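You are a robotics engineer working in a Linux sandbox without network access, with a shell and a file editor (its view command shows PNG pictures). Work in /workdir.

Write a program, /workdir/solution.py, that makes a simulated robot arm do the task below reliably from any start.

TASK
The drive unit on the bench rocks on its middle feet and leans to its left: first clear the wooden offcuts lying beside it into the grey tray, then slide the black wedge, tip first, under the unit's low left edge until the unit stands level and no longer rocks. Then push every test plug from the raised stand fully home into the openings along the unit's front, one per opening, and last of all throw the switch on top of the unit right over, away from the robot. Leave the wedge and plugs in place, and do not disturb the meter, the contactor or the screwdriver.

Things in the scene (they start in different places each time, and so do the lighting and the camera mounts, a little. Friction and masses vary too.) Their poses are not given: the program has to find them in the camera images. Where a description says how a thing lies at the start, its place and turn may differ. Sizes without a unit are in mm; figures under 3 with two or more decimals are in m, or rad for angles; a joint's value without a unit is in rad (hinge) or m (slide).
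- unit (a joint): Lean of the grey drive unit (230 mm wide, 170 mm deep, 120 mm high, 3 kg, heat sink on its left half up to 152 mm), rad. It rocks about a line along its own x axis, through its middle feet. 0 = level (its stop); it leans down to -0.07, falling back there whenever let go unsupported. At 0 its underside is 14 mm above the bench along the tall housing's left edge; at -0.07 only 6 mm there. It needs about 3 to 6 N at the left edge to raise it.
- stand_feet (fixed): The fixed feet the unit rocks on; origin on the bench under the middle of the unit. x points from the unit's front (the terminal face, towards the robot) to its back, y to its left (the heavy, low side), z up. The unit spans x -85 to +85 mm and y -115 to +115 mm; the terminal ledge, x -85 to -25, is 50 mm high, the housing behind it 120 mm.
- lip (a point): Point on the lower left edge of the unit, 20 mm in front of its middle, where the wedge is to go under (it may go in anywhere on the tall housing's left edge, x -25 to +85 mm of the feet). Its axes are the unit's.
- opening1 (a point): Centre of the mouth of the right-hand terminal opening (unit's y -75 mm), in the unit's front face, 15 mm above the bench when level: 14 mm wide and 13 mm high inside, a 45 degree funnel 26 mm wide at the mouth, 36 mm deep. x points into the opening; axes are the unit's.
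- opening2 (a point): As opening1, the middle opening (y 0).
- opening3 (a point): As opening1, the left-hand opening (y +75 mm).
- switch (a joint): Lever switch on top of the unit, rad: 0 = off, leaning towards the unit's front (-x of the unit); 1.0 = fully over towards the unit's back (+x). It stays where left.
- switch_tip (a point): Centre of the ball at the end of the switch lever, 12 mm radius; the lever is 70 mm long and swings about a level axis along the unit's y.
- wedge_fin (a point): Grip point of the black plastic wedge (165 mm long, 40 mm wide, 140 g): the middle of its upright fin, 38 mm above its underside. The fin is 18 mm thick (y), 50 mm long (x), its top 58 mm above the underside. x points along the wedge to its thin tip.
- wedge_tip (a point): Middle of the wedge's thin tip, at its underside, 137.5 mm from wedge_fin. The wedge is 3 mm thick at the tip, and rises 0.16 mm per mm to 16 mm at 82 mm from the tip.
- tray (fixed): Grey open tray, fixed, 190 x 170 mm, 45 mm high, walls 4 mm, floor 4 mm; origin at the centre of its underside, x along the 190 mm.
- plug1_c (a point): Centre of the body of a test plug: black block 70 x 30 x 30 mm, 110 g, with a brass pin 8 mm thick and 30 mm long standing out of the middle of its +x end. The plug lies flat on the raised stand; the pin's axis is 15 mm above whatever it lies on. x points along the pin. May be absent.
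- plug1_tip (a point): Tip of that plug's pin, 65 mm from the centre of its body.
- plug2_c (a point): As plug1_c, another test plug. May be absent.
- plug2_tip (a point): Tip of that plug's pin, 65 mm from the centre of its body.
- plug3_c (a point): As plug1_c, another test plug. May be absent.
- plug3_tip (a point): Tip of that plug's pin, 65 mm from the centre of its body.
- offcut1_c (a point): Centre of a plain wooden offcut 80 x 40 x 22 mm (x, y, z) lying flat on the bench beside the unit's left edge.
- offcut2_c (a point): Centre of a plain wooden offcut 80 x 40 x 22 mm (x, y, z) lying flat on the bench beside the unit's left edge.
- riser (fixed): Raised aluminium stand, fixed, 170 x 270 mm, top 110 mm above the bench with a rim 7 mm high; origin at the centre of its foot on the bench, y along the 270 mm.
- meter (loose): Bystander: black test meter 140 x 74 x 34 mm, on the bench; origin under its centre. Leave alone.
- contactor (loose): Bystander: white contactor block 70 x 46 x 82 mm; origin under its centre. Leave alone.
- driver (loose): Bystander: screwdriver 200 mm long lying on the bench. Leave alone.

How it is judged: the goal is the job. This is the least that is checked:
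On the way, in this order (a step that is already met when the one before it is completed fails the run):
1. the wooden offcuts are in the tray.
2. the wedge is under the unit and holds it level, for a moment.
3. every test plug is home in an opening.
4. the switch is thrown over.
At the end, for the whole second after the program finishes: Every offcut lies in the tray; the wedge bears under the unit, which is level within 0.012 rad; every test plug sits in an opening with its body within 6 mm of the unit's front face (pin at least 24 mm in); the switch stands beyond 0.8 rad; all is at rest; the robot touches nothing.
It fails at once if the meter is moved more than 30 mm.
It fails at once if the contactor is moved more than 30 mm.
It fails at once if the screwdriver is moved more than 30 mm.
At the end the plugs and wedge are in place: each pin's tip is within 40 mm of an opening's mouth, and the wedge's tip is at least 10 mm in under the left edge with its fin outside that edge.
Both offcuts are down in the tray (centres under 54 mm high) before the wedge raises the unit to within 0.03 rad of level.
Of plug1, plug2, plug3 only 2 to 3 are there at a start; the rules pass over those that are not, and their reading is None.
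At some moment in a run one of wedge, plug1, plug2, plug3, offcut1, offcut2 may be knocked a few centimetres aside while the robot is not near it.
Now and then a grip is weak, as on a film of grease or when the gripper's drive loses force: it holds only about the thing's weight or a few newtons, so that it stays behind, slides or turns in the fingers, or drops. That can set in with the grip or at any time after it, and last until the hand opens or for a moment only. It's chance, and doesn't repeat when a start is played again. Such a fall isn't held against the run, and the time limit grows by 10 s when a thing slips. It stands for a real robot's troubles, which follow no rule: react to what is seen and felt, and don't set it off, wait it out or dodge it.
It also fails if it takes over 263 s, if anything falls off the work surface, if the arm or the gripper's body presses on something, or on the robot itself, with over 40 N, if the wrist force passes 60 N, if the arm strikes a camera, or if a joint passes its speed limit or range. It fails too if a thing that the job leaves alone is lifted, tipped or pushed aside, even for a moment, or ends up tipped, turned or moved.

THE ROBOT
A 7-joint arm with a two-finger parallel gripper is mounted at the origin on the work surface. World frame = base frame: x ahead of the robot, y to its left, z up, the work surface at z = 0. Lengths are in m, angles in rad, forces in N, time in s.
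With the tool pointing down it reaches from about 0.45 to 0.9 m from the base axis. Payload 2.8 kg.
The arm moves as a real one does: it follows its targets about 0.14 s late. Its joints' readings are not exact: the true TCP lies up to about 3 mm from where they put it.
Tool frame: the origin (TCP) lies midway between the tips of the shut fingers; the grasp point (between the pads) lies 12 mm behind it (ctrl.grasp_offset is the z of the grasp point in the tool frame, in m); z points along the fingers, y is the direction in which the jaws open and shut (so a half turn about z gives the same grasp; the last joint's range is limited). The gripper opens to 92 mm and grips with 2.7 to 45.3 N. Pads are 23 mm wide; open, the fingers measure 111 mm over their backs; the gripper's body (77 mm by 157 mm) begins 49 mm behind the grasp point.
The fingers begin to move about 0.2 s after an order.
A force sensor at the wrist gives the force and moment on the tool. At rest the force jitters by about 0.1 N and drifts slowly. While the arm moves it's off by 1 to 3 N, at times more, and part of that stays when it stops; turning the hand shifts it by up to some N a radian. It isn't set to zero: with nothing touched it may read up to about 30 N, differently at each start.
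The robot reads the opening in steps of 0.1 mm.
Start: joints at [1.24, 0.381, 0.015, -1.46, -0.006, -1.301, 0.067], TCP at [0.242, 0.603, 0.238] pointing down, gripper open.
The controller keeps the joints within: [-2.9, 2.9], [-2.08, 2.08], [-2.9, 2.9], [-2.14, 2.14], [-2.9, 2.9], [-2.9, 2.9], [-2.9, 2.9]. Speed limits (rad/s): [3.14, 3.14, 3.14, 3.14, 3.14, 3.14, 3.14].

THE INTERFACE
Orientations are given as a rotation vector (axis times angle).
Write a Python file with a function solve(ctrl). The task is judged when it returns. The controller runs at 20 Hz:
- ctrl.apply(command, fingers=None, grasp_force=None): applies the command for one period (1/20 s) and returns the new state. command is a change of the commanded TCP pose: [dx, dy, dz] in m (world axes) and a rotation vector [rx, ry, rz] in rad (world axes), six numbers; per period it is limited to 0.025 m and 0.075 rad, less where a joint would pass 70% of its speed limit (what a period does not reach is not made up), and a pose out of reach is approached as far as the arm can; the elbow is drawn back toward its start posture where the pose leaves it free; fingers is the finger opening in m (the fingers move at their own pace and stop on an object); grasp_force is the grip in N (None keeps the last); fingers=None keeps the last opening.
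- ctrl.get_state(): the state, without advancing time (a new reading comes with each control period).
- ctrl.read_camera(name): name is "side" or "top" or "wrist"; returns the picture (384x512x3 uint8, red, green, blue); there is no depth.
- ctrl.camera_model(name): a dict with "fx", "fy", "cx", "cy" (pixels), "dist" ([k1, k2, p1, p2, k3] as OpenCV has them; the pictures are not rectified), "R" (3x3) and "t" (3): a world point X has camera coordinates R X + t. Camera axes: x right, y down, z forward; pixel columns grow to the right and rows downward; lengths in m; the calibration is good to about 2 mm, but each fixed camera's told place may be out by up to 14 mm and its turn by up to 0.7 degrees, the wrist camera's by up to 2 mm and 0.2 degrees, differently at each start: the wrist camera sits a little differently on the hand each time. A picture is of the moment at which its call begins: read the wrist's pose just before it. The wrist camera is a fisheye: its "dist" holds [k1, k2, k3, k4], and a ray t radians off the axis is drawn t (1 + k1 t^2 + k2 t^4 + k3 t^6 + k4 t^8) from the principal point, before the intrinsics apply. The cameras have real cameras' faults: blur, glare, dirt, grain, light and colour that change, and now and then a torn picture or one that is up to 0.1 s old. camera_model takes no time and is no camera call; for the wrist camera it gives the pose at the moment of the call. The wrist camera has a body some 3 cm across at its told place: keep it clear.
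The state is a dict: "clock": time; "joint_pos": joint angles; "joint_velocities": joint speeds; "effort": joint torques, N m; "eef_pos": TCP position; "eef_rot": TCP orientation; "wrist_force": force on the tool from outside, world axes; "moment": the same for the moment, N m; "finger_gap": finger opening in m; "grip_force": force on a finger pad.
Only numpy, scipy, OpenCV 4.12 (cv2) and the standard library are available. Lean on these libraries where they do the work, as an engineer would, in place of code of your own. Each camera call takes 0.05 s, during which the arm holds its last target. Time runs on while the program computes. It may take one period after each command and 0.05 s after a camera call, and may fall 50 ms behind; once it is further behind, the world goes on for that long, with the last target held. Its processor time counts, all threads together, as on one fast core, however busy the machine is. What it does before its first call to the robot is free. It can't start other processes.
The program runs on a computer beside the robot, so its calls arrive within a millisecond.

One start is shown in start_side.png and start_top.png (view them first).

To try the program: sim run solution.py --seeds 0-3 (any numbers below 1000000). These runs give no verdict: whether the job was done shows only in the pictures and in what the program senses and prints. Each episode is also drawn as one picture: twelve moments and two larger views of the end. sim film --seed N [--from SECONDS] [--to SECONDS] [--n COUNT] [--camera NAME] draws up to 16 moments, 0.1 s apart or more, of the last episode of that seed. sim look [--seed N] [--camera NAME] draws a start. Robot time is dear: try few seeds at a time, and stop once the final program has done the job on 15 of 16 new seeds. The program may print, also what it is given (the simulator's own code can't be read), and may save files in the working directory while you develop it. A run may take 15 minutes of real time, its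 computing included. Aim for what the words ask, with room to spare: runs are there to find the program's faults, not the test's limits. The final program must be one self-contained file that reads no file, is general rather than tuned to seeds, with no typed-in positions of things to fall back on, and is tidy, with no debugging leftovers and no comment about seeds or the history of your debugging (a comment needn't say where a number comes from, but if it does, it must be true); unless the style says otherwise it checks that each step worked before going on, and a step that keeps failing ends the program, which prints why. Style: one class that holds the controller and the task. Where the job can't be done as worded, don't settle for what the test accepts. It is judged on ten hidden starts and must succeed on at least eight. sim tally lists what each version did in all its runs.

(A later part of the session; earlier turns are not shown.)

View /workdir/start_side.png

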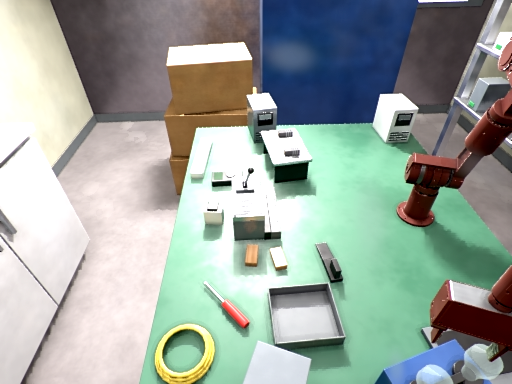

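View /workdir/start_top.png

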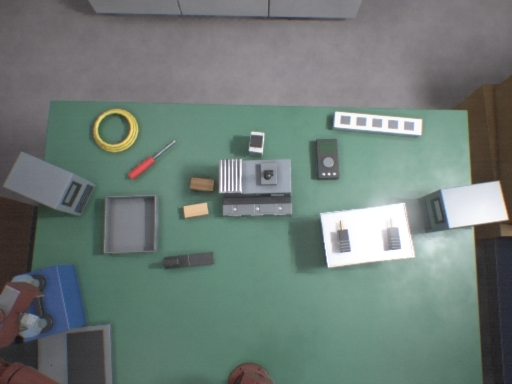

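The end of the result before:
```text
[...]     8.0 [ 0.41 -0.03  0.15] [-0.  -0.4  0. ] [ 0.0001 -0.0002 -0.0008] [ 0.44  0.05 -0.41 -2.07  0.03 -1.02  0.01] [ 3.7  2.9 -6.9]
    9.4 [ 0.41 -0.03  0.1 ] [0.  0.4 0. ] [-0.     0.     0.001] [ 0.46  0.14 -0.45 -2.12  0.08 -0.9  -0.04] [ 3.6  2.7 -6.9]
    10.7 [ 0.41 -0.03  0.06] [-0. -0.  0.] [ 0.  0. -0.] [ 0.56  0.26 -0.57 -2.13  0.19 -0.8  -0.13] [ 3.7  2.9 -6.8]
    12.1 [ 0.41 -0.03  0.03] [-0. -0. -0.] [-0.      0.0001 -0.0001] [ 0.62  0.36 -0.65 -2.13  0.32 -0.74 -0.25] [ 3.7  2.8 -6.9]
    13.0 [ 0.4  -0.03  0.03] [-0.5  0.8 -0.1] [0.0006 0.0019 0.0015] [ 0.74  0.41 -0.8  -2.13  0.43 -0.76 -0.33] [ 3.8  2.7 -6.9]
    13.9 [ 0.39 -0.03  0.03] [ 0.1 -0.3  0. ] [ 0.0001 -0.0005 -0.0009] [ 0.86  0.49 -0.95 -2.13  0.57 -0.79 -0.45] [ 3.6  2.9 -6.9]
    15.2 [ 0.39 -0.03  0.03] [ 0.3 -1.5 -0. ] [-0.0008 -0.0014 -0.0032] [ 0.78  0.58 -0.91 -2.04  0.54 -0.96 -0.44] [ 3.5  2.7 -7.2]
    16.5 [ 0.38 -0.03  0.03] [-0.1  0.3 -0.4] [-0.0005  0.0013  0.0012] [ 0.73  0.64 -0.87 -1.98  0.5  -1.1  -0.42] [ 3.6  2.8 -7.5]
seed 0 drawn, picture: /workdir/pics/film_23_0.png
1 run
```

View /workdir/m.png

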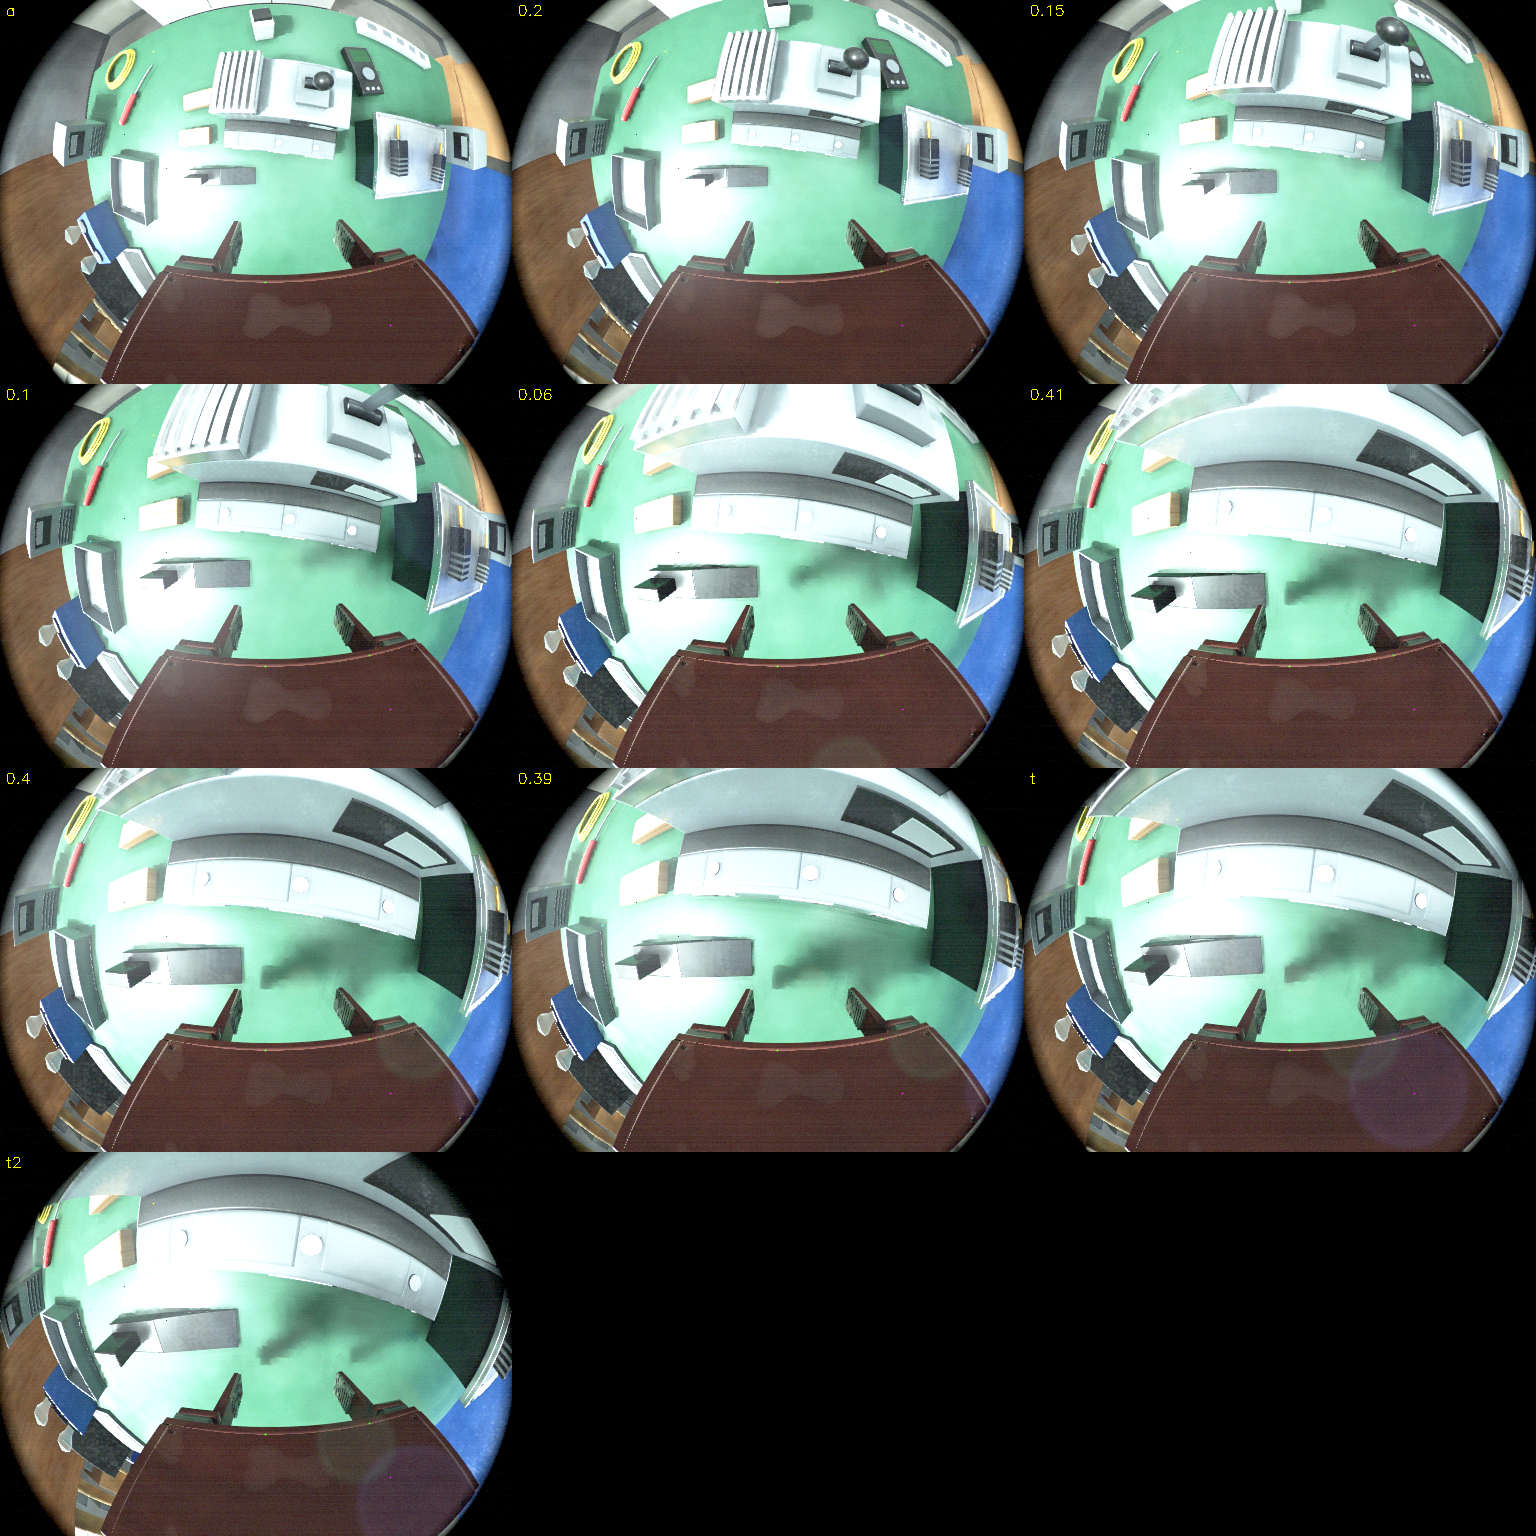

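```bash
cd /workdir; cat > dev/per.py <<'E'
from collections import namedtuple
from itertools import product

import cv2
import numpy as np
from scipy.ndimage import maximum_filter
from scipy.spatial.transform import Rotation

MM = 1e-3
cv2.setNumThreads(1)

# ---------------------------------------------------------------- geometry


class Pose(namedtuple("Pose", "x y z yaw lean", defaults=(0.0,))):
    """Place of a thing: origin, turn about z, then lean about its own x."""

    @property
    def pos(self):
        return np.array(self[:3])

    @property
    def rot(self):
        c, s, a, b = np.cos(self.yaw), np.sin(self.yaw), np.cos(self.lean), np.sin(self.lean)
        return np.array([[c, -s * a, s * b], [s, c * a, -c * b], [0, b, a]])

    def world(self, points):
        return np.asarray(points) @ self.rot.T + self.pos

    def local(self, points):
        return (np.asarray(points) - self.pos) @ self.rot


def wrap(angle, period=2 * np.pi):
    return (angle + period / 2) % period - period / 2


def box(x0, x1, y0, y1, z0, z1):
    """Low and high corner of a box given in mm."""
    return np.array([[x0, y0, z0], [x1, y1, z1]]) * MM


def loop(*corners):
    """Edges of a closed polygon given in mm."""
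    corners = np.array(corners) * MM
    return list(zip(corners, np.roll(corners, -1, 0)))


def rect(x0, x1, y0, y1, z):
    return loop((x0, y0, z), (x1, y0, z), (x1, y1, z), (x0, y1, z))


def line(a, b):
    return [(np.array(a) * MM, np.array(b) * MM)]


def posts(x0, x1, y0, y1, z0, z1):
    return [line((x, y, z0), (x, y, z1))[0] for x, y in product((x0, x1), (y0, y1))]


def sample_edges(edges, step):
    """Points along the edges, and the edges' directions there."""
    points, directions = [], []
    for a, b in edges:
        length = np.linalg.norm(b - a)
        n = max(2, round(length / step))
        points.append(a + np.outer((np.arange(n) + 0.5) / n, b - a))
        directions.append(np.tile((b - a) / length, (n, 1)))
    return np.vstack(points), np.vstack(directions)


def hidden(points, eye, boxes, skin=0.6 * MM):
    """Which points one of the boxes hides from the eye."""
    out = np.zeros(len(points), bool)
    ray = eye - points + 1e-12
    for low, high in boxes:
        a, b = (low + skin - points) / ray, (high - skin - points) / ray
        enter, leave = np.minimum(a, b).max(1), np.maximum(a, b).min(1)
        out |= np.maximum(enter, 0) < np.minimum(leave, 1)
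    return out


def distance_to_box(points, bounds):
    """Signed distance of each point to a box, negative inside."""
    gap = np.maximum(bounds[0] - points, points - bounds[1])
    return np.linalg.norm(np.maximum(gap, 0), axis=-1) + np.minimum(gap.max(-1), 0)


class Shape:
    """Model of a thing.

    boxes:   its bulk, for occlusion and clearance.
    tops:    level rectangles (x0, x1, y0, y1, z in mm, tone) that the search looks for.
    edges:   what the fit lays onto the picture's edges.
    period:  the turn after which it looks the same.
    """

    def __init__(self, boxes, tops, edges, step, period=2 * np.pi):
        self.boxes, self.tops, self.period = boxes, tops, period
        self.points, self.directions = sample_edges(edges, step)
        self.radius = max(np.hypot(x, y) for t in tops for x in t[:2] for y in t[2:4]) * MM


UNIT = Shape(
    [box(-85, -25, -115, 115, 5, 50), box(-25, 85, -115, 115, 14, 120), box(-25, 85, 35, 115, 120, 152),
     box(-5, 70, -80, -25, 120, 135)],
    [(-85, -25, -115, 115, 50, "grey"), (-25, 85, -115, 115, 120, "grey")],
    rect(-85, -25, -115, 115, 50) + rect(-25, 85, -115, 115, 120) + posts(-25, 85, -115, 115, 50, 120),
    5 * MM)
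TRAY = Shape(
    [box(-95, -91, -85, 85, 0, 45), box(91, 95, -85, 85, 0, 45),
     box(-95, 95, -85, -81, 0, 45), box(-95, 95, 81, 85, 0, 45)],
    [(-95, 95, -85, 85, 45, "grey")],
    rect(-95, 95, -85, 85, 45) + rect(-91, 91, -81, 81, 45) + rect(-95, 95, -85, 85, 0),
    8 * MM, np.pi)
STAND = Shape(
    [box(-85, 85, -135, 135, 0, 110)],
    [(-85, 85, -135, 135, 117, "grey")],
    rect(-85, 85, -135, 135, 117),
    8 * MM, np.pi)
OFFCUT = Shape(
    [box(-40, 40, -20, 20, 0, 22)],
    [(-40, 40, -20, 20, 22, "wood")],
    rect(-40, 40, -20, 20, 22) + rect(-40, 40, -20, 20, 0) + posts(-40, 40, -20, 20, 0, 22),
    4 * MM, np.pi)
WEDGE = Shape(
    [box(-27.5, 55.5, -20, 20, 0, 16), box(55.5, 95, -20, 20, 0, 9.5), box(95, 137.5, -20, 20, 0, 3),
     box(-25, 25, -9, 9, 16, 58)],
    [(-27.5, 137.5, -20, 20, 10, "black")],
    rect(-27.5, 55.5, -20, 20, 16) + rect(-27.5, 137.5, -20, 20, 0) + rect(-25, 25, -9, 9, 58)
    + posts(-25, 25, -9, 9, 16, 58) + line((55.5, 20, 16), (137.5, 20, 3)) + line((55.5, -20, 16), (137.5, -20, 3)),
    4 * MM)
PLUG = Shape(
    [box(-35, 35, -15, 15, 0, 30), box(35, 65, -4, 4, 14, 16)],
    [(-35, 35, -15, 15, 30, "black"), (35, 65, -4, 4, 15, "wood")],
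    rect(-35, 35, -15, 15, 30) + rect(-35, 35, -15, 15, 0) + posts(-35, 35, -15, 15, 0, 30)
    + line((36, 4, 15), (62, 4, 15)) + line((36, -4, 15), (62, -4, 15)),
    3 * MM)


def hand_boxes(gap):
    """The gripper's body and fingers in the tool frame."""
    half = gap / 2 / MM
    return [box(-39, 39, -79, 79, -150, -60),
            box(-12, 12, half, half + 10, -60, 0), box(-12, 12, -half - 10, -half, -60, 0)]


# -------------------------------------------------------------- perception

Fit = namedtuple("Fit", "pose score")


class View:
    """A picture with the camera model that goes with it."""

    def __init__(self, image, model, hand=None):
        self.image, self.model, self.hand = image.astype(np.float32), model, hand
        self.rot, self.shift = np.asarray(model["R"]), np.asarray(model["t"])
        self.eye = -self.rot.T @ self.shift
        self.levels = cv2.GaussianBlur(np.log(self.image + 25), (0, 0), 0.6)

    def project(self, points):
        c, k = points @ self.rot.T + self.shift, self.model["dist"]
        x, y = c[..., 0], c[..., 1]
        if len(k) == 4:
            r = np.hypot(x, y) + 1e-9
            t = np.arctan2(r, c[..., 2])
            scale = t * np.polyval([*k[::-1], 1], t * t) / r
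            x, y = x * scale, y * scale
        else:
            x, y = x / c[..., 2], y / c[..., 2]
            r2 = x * x + y * y
            scale = np.polyval([k[4], k[1], k[0], 1], r2)
            x, y = (x * scale + 2 * k[2] * x * y + k[3] * (r2 + 2 * x * x),
                    y * scale + k[2] * (r2 + 2 * y * y) + 2 * k[3] * x * y)
        m = self.model
        return np.stack([m["fx"] * x + m["cx"], m["fy"] * y + m["cy"]], -1).astype(np.float32)

    def sees(self, points):
        """Which points are inside the picture and not behind the gripper."""
        pixels = self.project(points)
        ok = ((pixels > 4) & (pixels < np.array(self.image.shape[1::-1]) - 5)).all(-1)
        if self.hand is not None:
            pos, rot, gap = self.hand
            ok &= np.hypot(pixels[:, 0] - self.model["cx"], pixels[:, 1] - self.model["cy"]) < 225
            ok &= ~hidden((points - pos) @ rot, (self.eye - pos) @ rot, hand_boxes(gap), -2.5 * MM)
        return ok

    def plan(self, xs, ys, z):
        """Edge directions and tones of the picture laid onto the level plane at height z."""
        grid = np.stack(np.broadcast_arrays(xs[:, None], ys, z), -1)
        pixels = self.project(grid)
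        valid = self.sees(grid.reshape(-1, 3)).reshape(grid.shape[:2]).astype(np.float32)
        levels = cv2.remap(self.levels, pixels, None, cv2.INTER_LINEAR)
        gx, gy = (cv2.Sobel(levels, -1, *order, scale=1 / 8) for order in ((0, 1), (1, 0)))
        xx, yy, xy = (gx * gx).mean(2), (gy * gy).mean(2), (gx * gy).mean(2)
        weight = valid / (xx + yy + 0.035 ** 2)
        return [(xx - yy) * weight, 2 * xy * weight], {name: (t - 0.5) * valid for name, t in tones(levels).items()}


def tones(levels):
    """How well each pixel passes for bare grey, black plastic and wood or brass, 0 to 1."""
    r, g, b = np.moveaxis(levels, -1, 0)
    grey = np.clip((0.22 - (g - r)) / 0.12, 0, 1)
    warm = np.clip((r - b - 0.03) / 0.1, 0, 1) * np.clip((0.55 - (r - g)) / 0.1, 0, 1)
    dark = np.clip((np.log(190) - g) / 0.3, 0, 1)
    return {"grey": grey * (1 - warm), "black": grey * (1 - warm) * dark, "wood": grey * warm}


def template(top, yaw, cell, size):
    """Weights of the two edge channels and the tone channel for one turned rectangle."""
    x0, x1, y0, y1 = np.array(top[:4]) * MM
    axis = np.arange(-size, size + 1, dtype=np.float32) * cell
    u = axis[:, None] * np.cos(yaw) + axis * np.sin(yaw)
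    v = axis * np.cos(yaw) - axis[:, None] * np.sin(yaw)
    du, dv = np.maximum(x0 - u, u - x1), np.maximum(y0 - v, v - y1)
    edge = np.clip(1 - abs(du) / cell, 0, 1) * (dv < 0) - np.clip(1 - abs(dv) / cell, 0, 1) * (du < 0)
    edge /= abs(edge).sum()
    out = np.maximum(du, dv)
    inside, ring = out < 0, (out > cell) & (out < cell + 12 * MM)
    tone = inside / inside.sum() - 0.5 * ring / ring.sum()
    return np.dstack([edge * np.cos(2 * yaw), edge * np.sin(2 * yaw), tone]).astype(np.float32)


def search(view, shape, centre, reach, z, cell, yaws=None, count=4):
    """Best matches of a shape lying at height z within reach (x, y) of centre."""
    size = int((shape.radius + 12 * MM) / cell) + 2
    xs, ys = (c + cell * np.arange(-n - size, n + size + 1)
              for c, n in zip(centre, (np.broadcast_to(reach, 2) / cell).astype(int)))
    if yaws is None:
        yaws = np.linspace(0, shape.period, round(shape.period / 0.105), endpoint=False)
    scores = 0
    for top in shape.tops:
        edges, tone = view.plan(xs, ys, z + top[4] * MM)
        features = np.dstack([*edges, tone[top[5]]]).astype(np.float32)
        scores = scores + np.array([cv2.matchTemplate(features, template(top, yaw, cell, size), cv2.TM_CCORR)
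                                    for yaw in yaws]) / len(shape.tops)
    peaks = np.argwhere(scores == maximum_filter(scores, (5, 7, 7), mode=("wrap", "nearest", "nearest")))
    peaks = peaks[np.argsort(-scores[tuple(peaks.T)])[:count]]
    return [Fit(Pose(xs[i + size], ys[j + size], z, wrap(yaws[k])), scores[k, i, j]) for k, i, j in peaks]


def refine(views, shape, pose, free=("x", "y", "yaw"), others=(), widths=(3, 3, 2, 1.5, 1, 1)):
    """Lay the shape's edges onto the pictures' edges; the score is the share that finds one."""
    offsets = np.arange(-7, 7.1, 0.5, dtype=np.float32)
    sets = []
    for view in views:
        points = pose.world(shape.points)
        seen = view.sees(points)
        for other, place in ((shape, pose), *others):
            seen &= ~hidden(place.local(points), place.local(view.eye), other.boxes)
        if seen.sum() > 10:
            sets.append((view, shape.points[seen], shape.directions[seen]))
    if not sets:
        return Fit(pose, 0.0)
    for width in widths:
        rows, misses, strengths = [], [], []
        for view, points, directions in sets:
            pixels = view.project(pose.world(points))
            along = view.project(pose.world(points + MM * directions)) - pixels
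            along /= np.linalg.norm(along, axis=1, keepdims=True) + 1e-9
            normal = along[:, ::-1] * np.float32([1, -1])
            strip = pixels[:, None] + offsets[:, None] * normal[:, None]
            profile = sum(cv2.remap(view.levels, strip + k * along[:, None], None, cv2.INTER_LINEAR) for k in (-1, 0, 1))
            slope = np.sqrt(((profile[:, 2:] - profile[:, :-2]) ** 2).mean(2)) / 3
            left, mid, right = slope[:, :-2], slope[:, 1:-1], slope[:, 2:]
            where = offsets[2:-2] + 0.25 * (right - left) / np.maximum(2 * mid - left - right, 1e-6)
            strength = ((mid >= left) & (mid > right)) * mid ** 2 / (mid ** 2 + 0.04 ** 2)
            strength = strength * np.exp(-0.5 * (where / width) ** 2)
            best = np.arange(len(points)), strength.argmax(1)
            misses.append(np.clip(where[best], -7, 7))
            strengths.append(strength[best])
            nudged = [pose._replace(**{name: getattr(pose, name) + MM}) for name in free]
            rows.append(np.stack([((view.project(p.world(points)) - pixels) * normal).sum(1) for p in nudged], 1))
        jacobian, miss, strength = np.vstack(rows), np.concatenate(misses), np.concatenate(strengths)
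        weighted = jacobian.T * strength
        step = np.linalg.solve(weighted @ jacobian + 1e-3 * np.eye(len(free)), weighted @ miss) * MM
        pose = pose._replace(**{name: getattr(pose, name) + float(d) for name, d in zip(free, step)})
    return Fit(pose, float(strength.mean()))
E
cat > dev/t1.py <<'E'
import pickle,glob,time,os
from per import *
def draw(im,v,shape,p,col,k,o=(0,0)):
    P=p.world(shape.points);ok=v.sees(P)&~hidden(shape.points,p.local(v.eye),shape.boxes)
    for u in v.project(P[ok]): cv2.circle(im,tuple(int(round(a)) for a in (u-o+.5)*k-.5),1 if k>2.5 else 0,col,-1)
if __name__=='__main__':
  ims=[]
  for f in sorted(glob.glob('../data/s*.pkl'),key=os.path.getmtime):
    D,_=pickle.load(open(f,'rb'));T=[d for d in D if d[1]=='top']
    v=View(np.median([d[4] for d in T],0),T[0][3]);t=time.time()
    im=cv2.resize(v.image[100:320,60:460,::-1].astype(np.uint8),None,fx=1.25,fy=1.25)
    out=''
    for nm,sh,cell,n in (('U',UNIT,.004,1),('T',TRAY,.004,1),('S',STAND,.004,1),('W',WEDGE,.003,1),('O',OFFCUT,.003,2),('P',PLUG,.002,3)):
        r=search(v,sh,(.6,0),(.3,.55),0,cell) if nm!='P' else search(v,sh,S[:2],.15,.11,cell,count=5)
        if nm=='S':S=r[0].pose
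        out+=f' {nm}'+','.join('%.2f'%a.score for a in r[:n+2])
        for a in r[:n]:
            draw(im,v,sh,a.pose,(0,0,255),1.25,(60,100))
        if nm in 'UTSW':out+='(%.0f %.0f %.2f)'%(r[0].pose.x*1e3,r[0].pose.y*1e3,r[0].pose.yaw)
    print(out,'%.1fs'%(time.time()-t));ims.append(im)
  cv2.imwrite('../m.png',np.vstack([np.hstack(ims[i:i+4]) for i in range(0,20,4)]))
E
cd dev; OMP_NUM_THREADS=1 python3 t1.py
```

View /workdir/m.png

```text
 U1.24,0.77,0.71(600 32 -0.10) T1.28,1.18,1.00(476 444 0.10) S1.37,0.90,0.82(472 -348 0.00) W1.28,1.26,1.12(450 159 1.99) O1.52,1.51,0.91,0.90 P0.76,0.73,0.57,0.48,0.46 3.3s
 U1.25,0.71,0.70(564 -80 0.00) T1.45,1.25,1.20(412 356 0.00) S1.44,0.89,0.89(464 -408 2.93) W1.32,1.31,1.25(396 201 -1.36) O1.57,1.52,0.81,0.80 P0.92,0.85,0.62,0.46,0.44 3.4s
 U1.16,0.73,0.64(652 -36 -0.10) T1.20,1.16,1.15(660 -72 3.04) S1.35,0.78,0.74(516 -324 0.10) W1.21,1.20,1.16(582 -120 1.47) O1.49,1.48,0.87,0.84 P0.99,0.89,0.88,0.65,0.57 3.4s
 U1.22,0.86,0.82(648 40 0.10) T1.42,1.32,1.31(496 388 0.10) S1.63,0.86,0.77(468 -328 3.04) W1.33,1.32,1.25(456 207 -1.57) O1.60,1.58,0.91,0.87 P0.98,0.89,0.82,0.48,0.39 3.4s
 U1.12,0.84,0.84(596 36 -0.10) T1.41,1.29,1.27(460 436 0.21) S1.56,0.88,0.86(472 -396 0.10) W1.32,1.31,1.20(429 267 -1.47) O1.36,1.13,0.82,0.79 P1.04,1.00,0.97,0.64,0.54 3.3s
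 U1.27,0.67,0.67(584 -32 0.00) T1.41,1.17,1.17(452 440 0.21) S1.33,0.85,0.83(492 -372 3.04) W1.31,1.30,0.98(441 180 1.68) O1.51,1.51,0.92,0.90 P1.08,1.04,0.97,0.57,0.49 3.3s
 U1.15,0.69,0.65(564 -12 0.10) T1.21,1.16,1.08(408 408 3.04) S1.32,0.91,0.86(500 -392 0.00) W1.17,1.16,1.16(507 -111 1.68) O1.56,1.51,0.93,0.92 P0.83,0.78,0.74,0.69,0.67 3.3s
 U1.04,0.73,0.69(636 36 0.00) T1.45,1.26,1.17(404 436 0.00) S1.48,0.92,0.92(548 -308 0.10) W1.40,1.39,1.24(480 501 -1.57) O1.55,1.54,0.86,0.85 P1.15,1.04,1.04,0.53,0.47 3.3s
 U1.10,0.79,0.72(604 16 0.10) T1.16,1.06,0.98(616 -24 0.10) S1.23,0.79,0.77(580 -300 0.10) W0.68,0.67,0.57(576 27 -1.47) O0.95,0.88,0.79,0.79 P0.54,0.40,0.29,0.27,0.25 3.4s
 U1.24,0.81,0.79(640 -32 -0.10) T1.38,1.17,1.12(512 340 0.10) S1.55,0.88,0.84(496 -356 0.10) W1.30,1.29,1.05(480 87 1.57) O1.56,1.55,0.91,0.88 P0.73,0.73,0.56,0.54,0.46 3.4s
 U0.81,0.62,0.60(560 -60 -0.10) T0.98,0.95,0.93(404 436 3.04) S0.72,0.71,0.62(356 424 1.47) W0.24,0.24,0.20(507 33 -1.68) O0.85,0.84,0.84,0.83 P0.04,0.03,0.03,0.02,0.02 3.3s
 U1.22,0.75,0.69(628 44 -0.10) T1.39,1.22,1.14(404 400 3.04) S1.15,0.90,0.87(504 -316 0.21) W1.36,1.36,1.34(597 -42 1.47) O1.55,1.44,0.90,0.90 P0.63,0.56,0.48,0.34,0.34 3.3s
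 U1.05,0.77,0.69(640 -40 -0.10) T1.10,1.10,1.08(644 -72 3.04) S1.35,0.80,0.78(532 -328 0.31) W1.30,1.29,1.14(453 60 1.36) O1.54,1.53,0.91,0.87 P1.09,0.98,0.92,0.43,0.40 3.3s
 U1.14,0.81,0.72(592 48 0.10) T1.26,1.12,1.08(420 432 0.10) S1.15,0.86,0.85(532 -336 0.10) W1.10,1.08,1.07(573 -48 1.68) O1.58,1.51,0.88,0.87 P0.90,0.86,0.46,0.45,0.43 3.2s
 U1.16,0.86,0.68(608 48 -0.10) T1.49,1.21,1.18(432 392 0.21) S1.12,0.89,0.82(504 -376 0.00) W1.38,1.37,1.35(570 -42 1.47) O1.55,1.38,0.89,0.88 P0.78,0.77,0.77,0.76,0.75 3.3s
 U1.07,0.66,0.64(628 -72 0.00) T1.30,1.11,1.00(404 436 0.10) S0.99,0.86,0.84(484 -356 0.00) W1.36,1.36,1.25(606 -54 -1.57) O1.55,1.43,0.92,0.91 P0.69,0.59,0.56,0.49,0.45 3.3s
 U1.27,0.80,0.79(580 -72 0.00) T1.19,1.16,1.12(588 -112 3.04) S1.51,0.89,0.88(448 -344 2.93) W1.30,1.29,1.02(441 102 1.47) O1.56,1.28,0.88,0.86 P0.92,0.34,0.32,0.32,0.31 3.3s
 U1.19,0.81,0.76(632 24 -0.10) T1.47,1.10,1.10(492 420 0.21) S1.39,0.84,0.82(488 -380 3.04) W0.90,0.90,0.63(468 210 -1.36) O1.54,1.52,0.85,0.84 P0.55,0.54,0.51,0.45,0.42 3.3s
 U1.10,0.70,0.69(640 -12 -0.10) T1.26,1.10,1.04(472 432 0.10) S1.19,0.93,0.84(516 -356 0.10) W1.26,1.24,1.09(387 255 -1.36) O1.53,1.52,0.91,0.91 P0.90,0.84,0.78,0.63,0.60 3.2s
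 U1.28,0.78,0.74(568 -24 0.00) T1.45,1.35,1.30(444 428 2.93) S1.61,1.08,0.98(536 -344 0.10) W1.17,1.16,1.13(537 -48 1.57) O1.57,1.57,0.92,0.91 P0.71,0.68,0.58,0.36,0.35 3.4s
```

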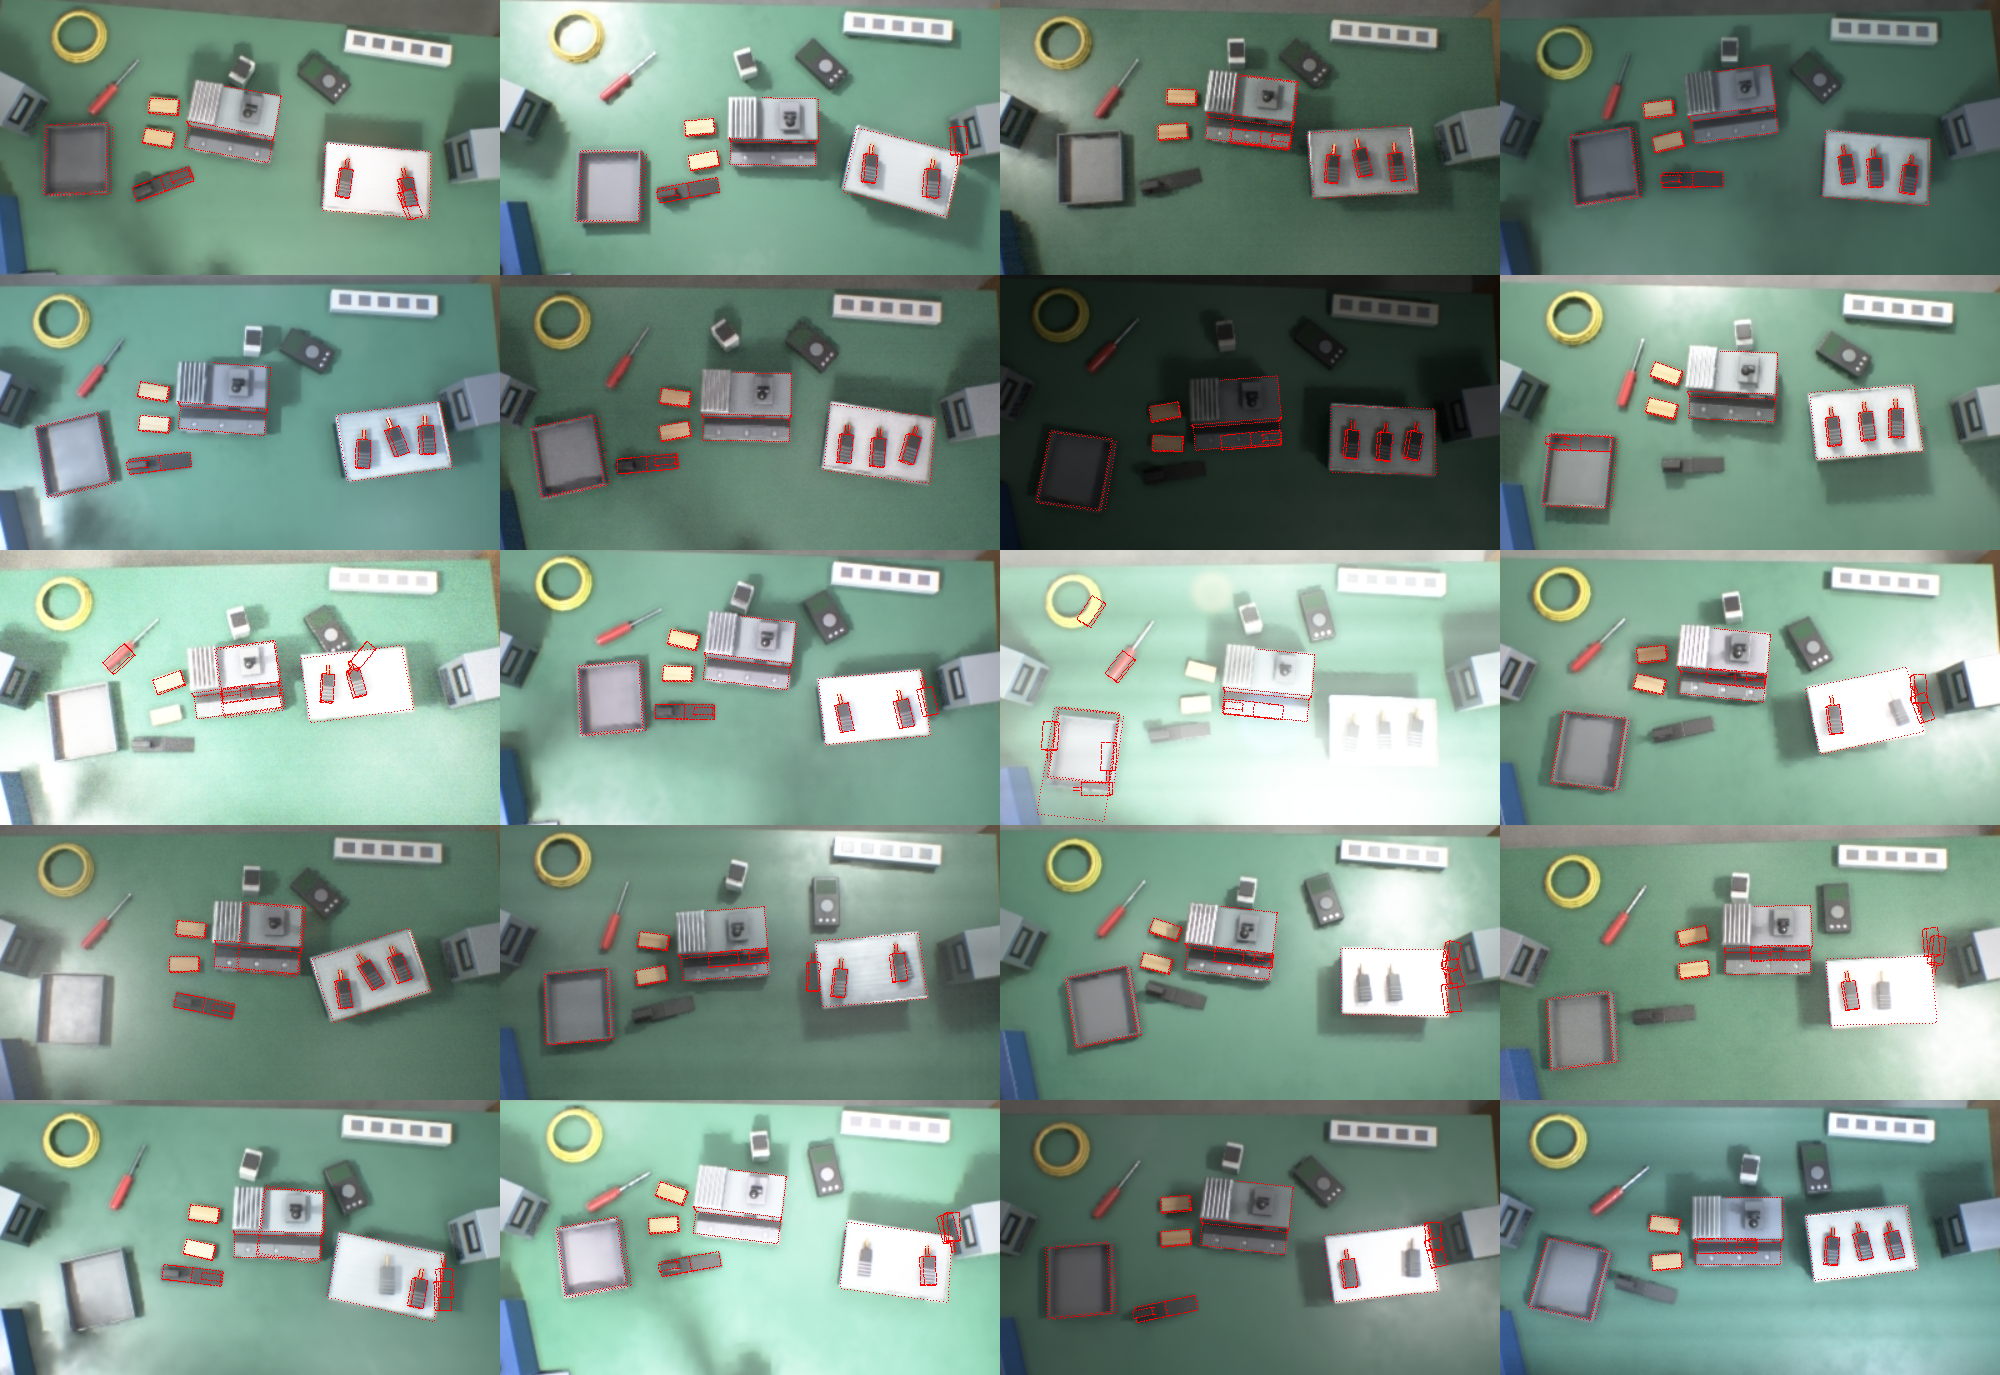

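```bash
cd /workdir/dev; python3 - <<'E'
s=open('per.py').read()
a=s.index('class View:');b=s.index('    def project')
s=s[:a]+'''class View:
    """A picture, evened out for exposure, with the camera model that goes with it."""

    def __init__(self, image, model, hand=None):
        self.model, self.hand, self.size = model, hand, np.array(image.shape[1::-1])
        self.rot, self.shift = np.asarray(model["R"]), np.asarray(model["t"])
        self.eye = -self.rot.T @ self.shift
        self.image = image = cv2.GaussianBlur(image.astype(np.float32), (0, 0), 0.6)
        floor = np.stack(np.meshgrid(np.linspace(*WORK_X, 60), np.linspace(*WORK_Y, 100), 0), -1).reshape(-1, 3)
        u, v = self.project(floor[self.sees(floor)]).astype(int).T
        colours = image[v, u]
        black = 0.8 * np.percentile(colours.min(1), 0.5)
        gain = np.median(colours[:, 1]) - black
        self.levels = np.log(np.maximum(image - black, 0) / gain + 0.25).astype(np.float32)
        self.bench_green = max(np.percentile(self.levels[v, u, 1] - self.levels[v, u, 0], 60), 0.1)

'''+s[b:]
s=s.replace("np.array(self.image.shape[1::-1]) - 5","self.size - 5")
s=s.replace("MM = 1e-3\n","MM = 1e-3\nWORK_X, WORK_Y = (0.25, 0.9), (-0.6, 0.6)\n")
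a=s.index('    def plan');b=s.index('def template')
s=s[:a]+'''    def plan(self, xs, ys, z, tone, others):
        """The picture laid onto the level plane at height z: edge directions and tone, and where they are known."""
        grid = np.stack(np.broadcast_arrays(xs[:, None], ys, z), -1)
        known = self.sees(grid.reshape(-1, 3), others).reshape(grid.shape[:2])
        levels = cv2.remap(self.levels, self.project(grid), None, cv2.INTER_LINEAR)
        gx, gy = (cv2.Sobel(levels, -1, *order, scale=1 / 8) for order in ((0, 1), (1, 0)))
        xx, yy, xy = (gx * gx).mean(2), (gy * gy).mean(2), (gx * gy).mean(2)
        power = xx + yy + 0.035 ** 2
        features = np.dstack([(xx - yy) / power, 2 * xy / power, self.tone(levels, tone) - 0.5])
        return features * known[..., None], known

    def tone(self, levels, name):
        """How well each pixel passes for the named material, 0 to 1."""
        r, g, b = np.moveaxis(levels, -1, 0)
        bare = np.clip((0.7 - (g - r) / self.bench_green) / 0.35, 0, 1)
        warm = np.clip((r - b - 0.03) / 0.1, 0, 1)
        red = np.clip((r - g - 0.3) / 0.15, 0, 1)
        if name == "red":
            return red
        if name == "wood":
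            return bare * warm * (1 - red)
        if name == "grey":
            return bare * (1 - warm)
        return bare * np.clip((0.45 - g) / 0.35, 0, 1) * (1 - warm)


'''+s[b:]
s=s.replace('''    def sees(self, points):
        """Which points are inside the picture and not behind the gripper."""''','''    def sees(self, points, others=()):
        """Which points are inside the picture and not behind the gripper or one of the other things."""''')
s=s.replace('''-2.5 * MM)
        return ok''','''-2.5 * MM)
        for shape, pose in others:
            ok &= ~hidden(pose.local(points), pose.local(self.eye), shape.boxes)
        return ok''')
s=s.replace('''        points = pose.world(shape.points)
        seen = view.sees(points)
        for other, place in ((shape, pose), *others):
            seen &= ~hidden(place.local(points), place.local(view.eye), other.boxes)
''','''        seen = view.sees(pose.world(shape.points), [(shape, pose), *others])
''')
s=s.replace("def search(view, shape, centre, reach, z, cell, yaws=None, count=4):","def search(views, shape, centre, reach, z, cell, others=(), yaws=None, count=4):")
s=s.replace('''        edges, tone = view.plan(xs, ys, z + top[4] * MM)
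        features = np.dstack([*edges, tone[top[5]]]).astype(np.float32)
''','''        features, known = zip(*(view.plan(xs, ys, z + top[4] * MM, top[5], others) for view in views))
        features = (sum(features) / np.maximum(sum(known), 1)[..., None]).astype(np.float32)
''')
s=s.replace('''def hand_boxes''','''DRIVER = Shape(
    [box(-100, 0, -15, 15, 0, 30), box(0, 100, -5, 5, 0, 20)],
    [(-100, 0, -13, 13, 14, "red"), (0, 100, -3, 3, 10, "grey")],
    rect(-100, 0, -13, 13, 14),
    8 * MM)


def hand_boxes''').replace('''3 * MM)


DRIVER''','''3 * MM)
DRIVER''')
open('per.py','w').write(s)
E
cat > t2.py <<'E'
from t1 import *
ims=[]
for f in sorted(glob.glob('../data/s*.pkl'),key=os.path.getmtime):
    D,_=pickle.load(open(f,'rb'));T=[d for d in D if d[1]=='top']
    v=View(np.median([d[4] for d in T],0),T[0][3]);t=time.time()
    im=cv2.resize(np.clip((np.exp(v.levels)-.25)*130,0,255)[100:320,60:460,::-1].astype(np.uint8),None,fx=1.25,fy=1.25)
    out='';K=[];P={}
    for nm,sh,cell,n in (('U',UNIT,.004,1),('S',STAND,.004,1),('T',TRAY,.004,1),('D',DRIVER,.003,1),('W',WEDGE,.003,1),('O',OFFCUT,.003,2),('P',PLUG,.002,3)):
        r=search([v],sh,(.6,0),(.3,.55),0,cell,K) if nm!='P' else search([v],sh,P['S'][:2],.12,.11,cell,count=5)
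        out+=f' {nm}'+','.join('%.2f'%a.score for a in r[:n+1])
        for a in r[:n]:
            p=a.pose
            if nm in'UST':p=refine([v],sh,p._replace(lean=-.07*(nm=='U'))).pose
            draw(im,v,sh,p,(0,0,255),1.25,(60,100))
        P[nm]=p
        if nm in 'USD':K.append((sh,p))
        if nm=='T':K.append((Shape([box(-95,95,-85,85,0,45)],TRAY.tops,rect(0,1,0,1,0),1),p))
    U=P['U']._replace(lean=0)
    pts=U.world([[x,-.075,.05] for x in np.arange(-.215,-.09,.005)])
    c=distance_to_box(P['S'].local(pts),STAND.boxes[0]).min()
    cl=[]
    for lane in(-.02,.01,.04):
        pts=U.world([[lane+x,y,.01] for x in (-.02,0,.02) for y in np.arange(.12,.296,.005)])
        cl.append([round(1e3*min(distance_to_box(P[k].local(pts),b).min() for b in sh.boxes)) for k,sh in(('D',DRIVER),('T',TRAY))])
    print(out,'stand %.0f'%(c*1e3),cl,'yaw %.2f'%U.yaw);ims.append(im)
cv2.imwrite('../m.png',np.vstack([np.hstack(ims[i:i+4]) for i in range(0,20,4)]))
E
OMP_NUM_THREADS=1 python3 t2.py
```

View /workdir/m.png

```text
 U1.30,0.75 S1.45,0.96 T1.41,1.08 D1.26,0.75 W1.30,1.28 O1.53,1.52,0.94 P0.82,0.73,0.62,0.54 stand 174 [[66, 52], [53, 68], [46, 92]] yaw -0.12
 U1.29,0.74 S1.49,0.86 T1.51,1.23 D0.92,0.67 W1.33,1.32 O1.58,1.53,0.81 P0.89,0.81,0.54,0.51 stand 92 [[189, 67], [166, 77], [144, 96]] yaw 0.01
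 U1.23,0.75 S1.43,0.75 T1.28,1.18 D1.24,0.74 W1.18,1.15 O1.50,1.48,0.88 P1.09,0.98,0.97,0.55 stand 81 [[83, 74], [79, 98], [68, 124]] yaw -0.11
 U1.29,0.84 S1.67,1.07 T1.48,1.20 D0.87,0.73 W1.34,1.33 O1.61,1.57,0.94 P1.13,1.05,1.03,0.55 stand 126 [[56, 0], [44, 6], [31, 36]] yaw 0.10
 U1.16,0.85 S1.60,0.90 T1.42,1.19 D0.88,0.73 W1.35,1.35 O1.45,1.28,0.86 P1.10,1.03,0.96,0.53 stand 219 [[79, 44], [63, 56], [48, 78]] yaw -0.07
 U1.35,0.71 S1.43,0.80 T1.47,1.17 D1.36,0.80 W1.38,1.37 O1.51,1.51,0.95 P1.03,0.96,0.96,0.63 stand 116 [[93, 117], [78, 125], [64, 134]] yaw -0.03
 U1.30,0.75 S1.46,1.04 T1.47,1.21 D1.35,0.83 W1.30,1.29 O1.56,1.50,0.96 P0.92,0.89,0.89,0.79 stand 148 [[163, 42], [140, 59], [120, 84]] yaw 0.06
 U1.14,0.77 S1.55,0.93 T1.52,1.12 D1.28,0.74 W1.27,1.25 O1.56,1.54,0.89 P1.26,1.11,1.09,0.75 stand 133 [[-10, 120], [-10, 150], [-10, 180]] yaw -0.06
 U1.19,0.76 S1.37,0.88 T1.20,1.12 D0.77,0.64 W1.32,1.32 O1.25,0.83,0.81 P0.86,0.76,0.50,0.50 stand 98 [[96, 51], [73, 54], [49, 57]] yaw 0.06
 U1.30,0.86 S1.64,0.89 T1.47,1.15 D1.11,0.73 W1.35,1.34 O1.57,1.55,0.92 P1.01,0.91,0.50,0.43 stand 109 [[59, 13], [42, 41], [17, 71]] yaw -0.09
 U1.15,0.69 S0.98,0.87 T1.44,1.30 D1.21,0.59 W1.16,1.16 O1.26,0.91,0.91 P0.57,0.57,0.36,0.30 stand 86 [[110, 138], [96, 160], [90, 184]] yaw -0.11
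 U1.30,0.77 S1.28,0.88 T1.53,1.21 D1.35,0.68 W1.36,1.34 O1.55,1.47,0.92 P0.86,0.48,0.42,0.41 stand 148 [[59, 125], [51, 155], [33, 185]] yaw -0.10
 U1.20,0.76 S1.49,0.82 T0.96,0.86 D1.03,0.71 W1.43,1.41 O1.58,1.55,0.86 P1.11,1.02,0.94,0.48 stand 71 [[134, 117], [116, 137], [97, 160]] yaw -0.06
 U1.35,0.74 S1.43,1.01 T1.55,1.26 D1.06,0.75 W1.15,1.15 O1.58,1.52,0.91 P0.97,0.92,0.41,0.33 stand 159 [[26, 30], [16, 40], [7, 64]] yaw 0.09
 U1.27,0.68 S1.23,0.92 T1.59,1.25 D1.21,0.76 W1.26,1.25 O1.56,1.39,0.90 P0.88,0.62,0.59,0.51 stand 221 [[51, 53], [36, 83], [22, 113]] yaw -0.11
 U1.22,0.69 S1.13,0.90 T1.43,1.19 D1.32,0.75 W1.08,1.07 O1.57,1.47,0.94 P0.93,0.67,0.54,0.38 stand 74 [[125, 171], [110, 190], [101, 213]] yaw -0.05
 U1.32,0.83 S1.58,0.84 T1.19,0.99 D0.86,0.76 W1.36,1.34 O1.57,1.45,0.91 P1.01,0.70,0.34,0.31 stand 52 [[151, 127], [140, 140], [128, 158]] yaw -0.04
 U1.29,0.84 S1.49,0.87 T1.53,1.15 D1.13,0.63 W1.22,1.22 O1.56,1.55,0.88 P0.85,0.84,0.47,0.47 stand 198 [[42, 45], [18, 67], [-4, 93]] yaw -0.11
 U1.28,0.75 S1.29,0.94 T1.46,1.22 D1.38,0.73 W1.30,1.29 O1.55,1.54,0.95 P0.71,0.56,0.54,0.44 stand 138 [[81, 92], [68, 114], [61, 140]] yaw -0.10
 U1.32,0.78 S1.62,1.09 T1.51,1.21 D1.41,0.75 W1.11,1.10 O1.61,1.59,0.95 P0.91,0.84,0.71,0.44 stand 108 [[106, 59], [84, 69], [61, 89]] yaw 0.00
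```

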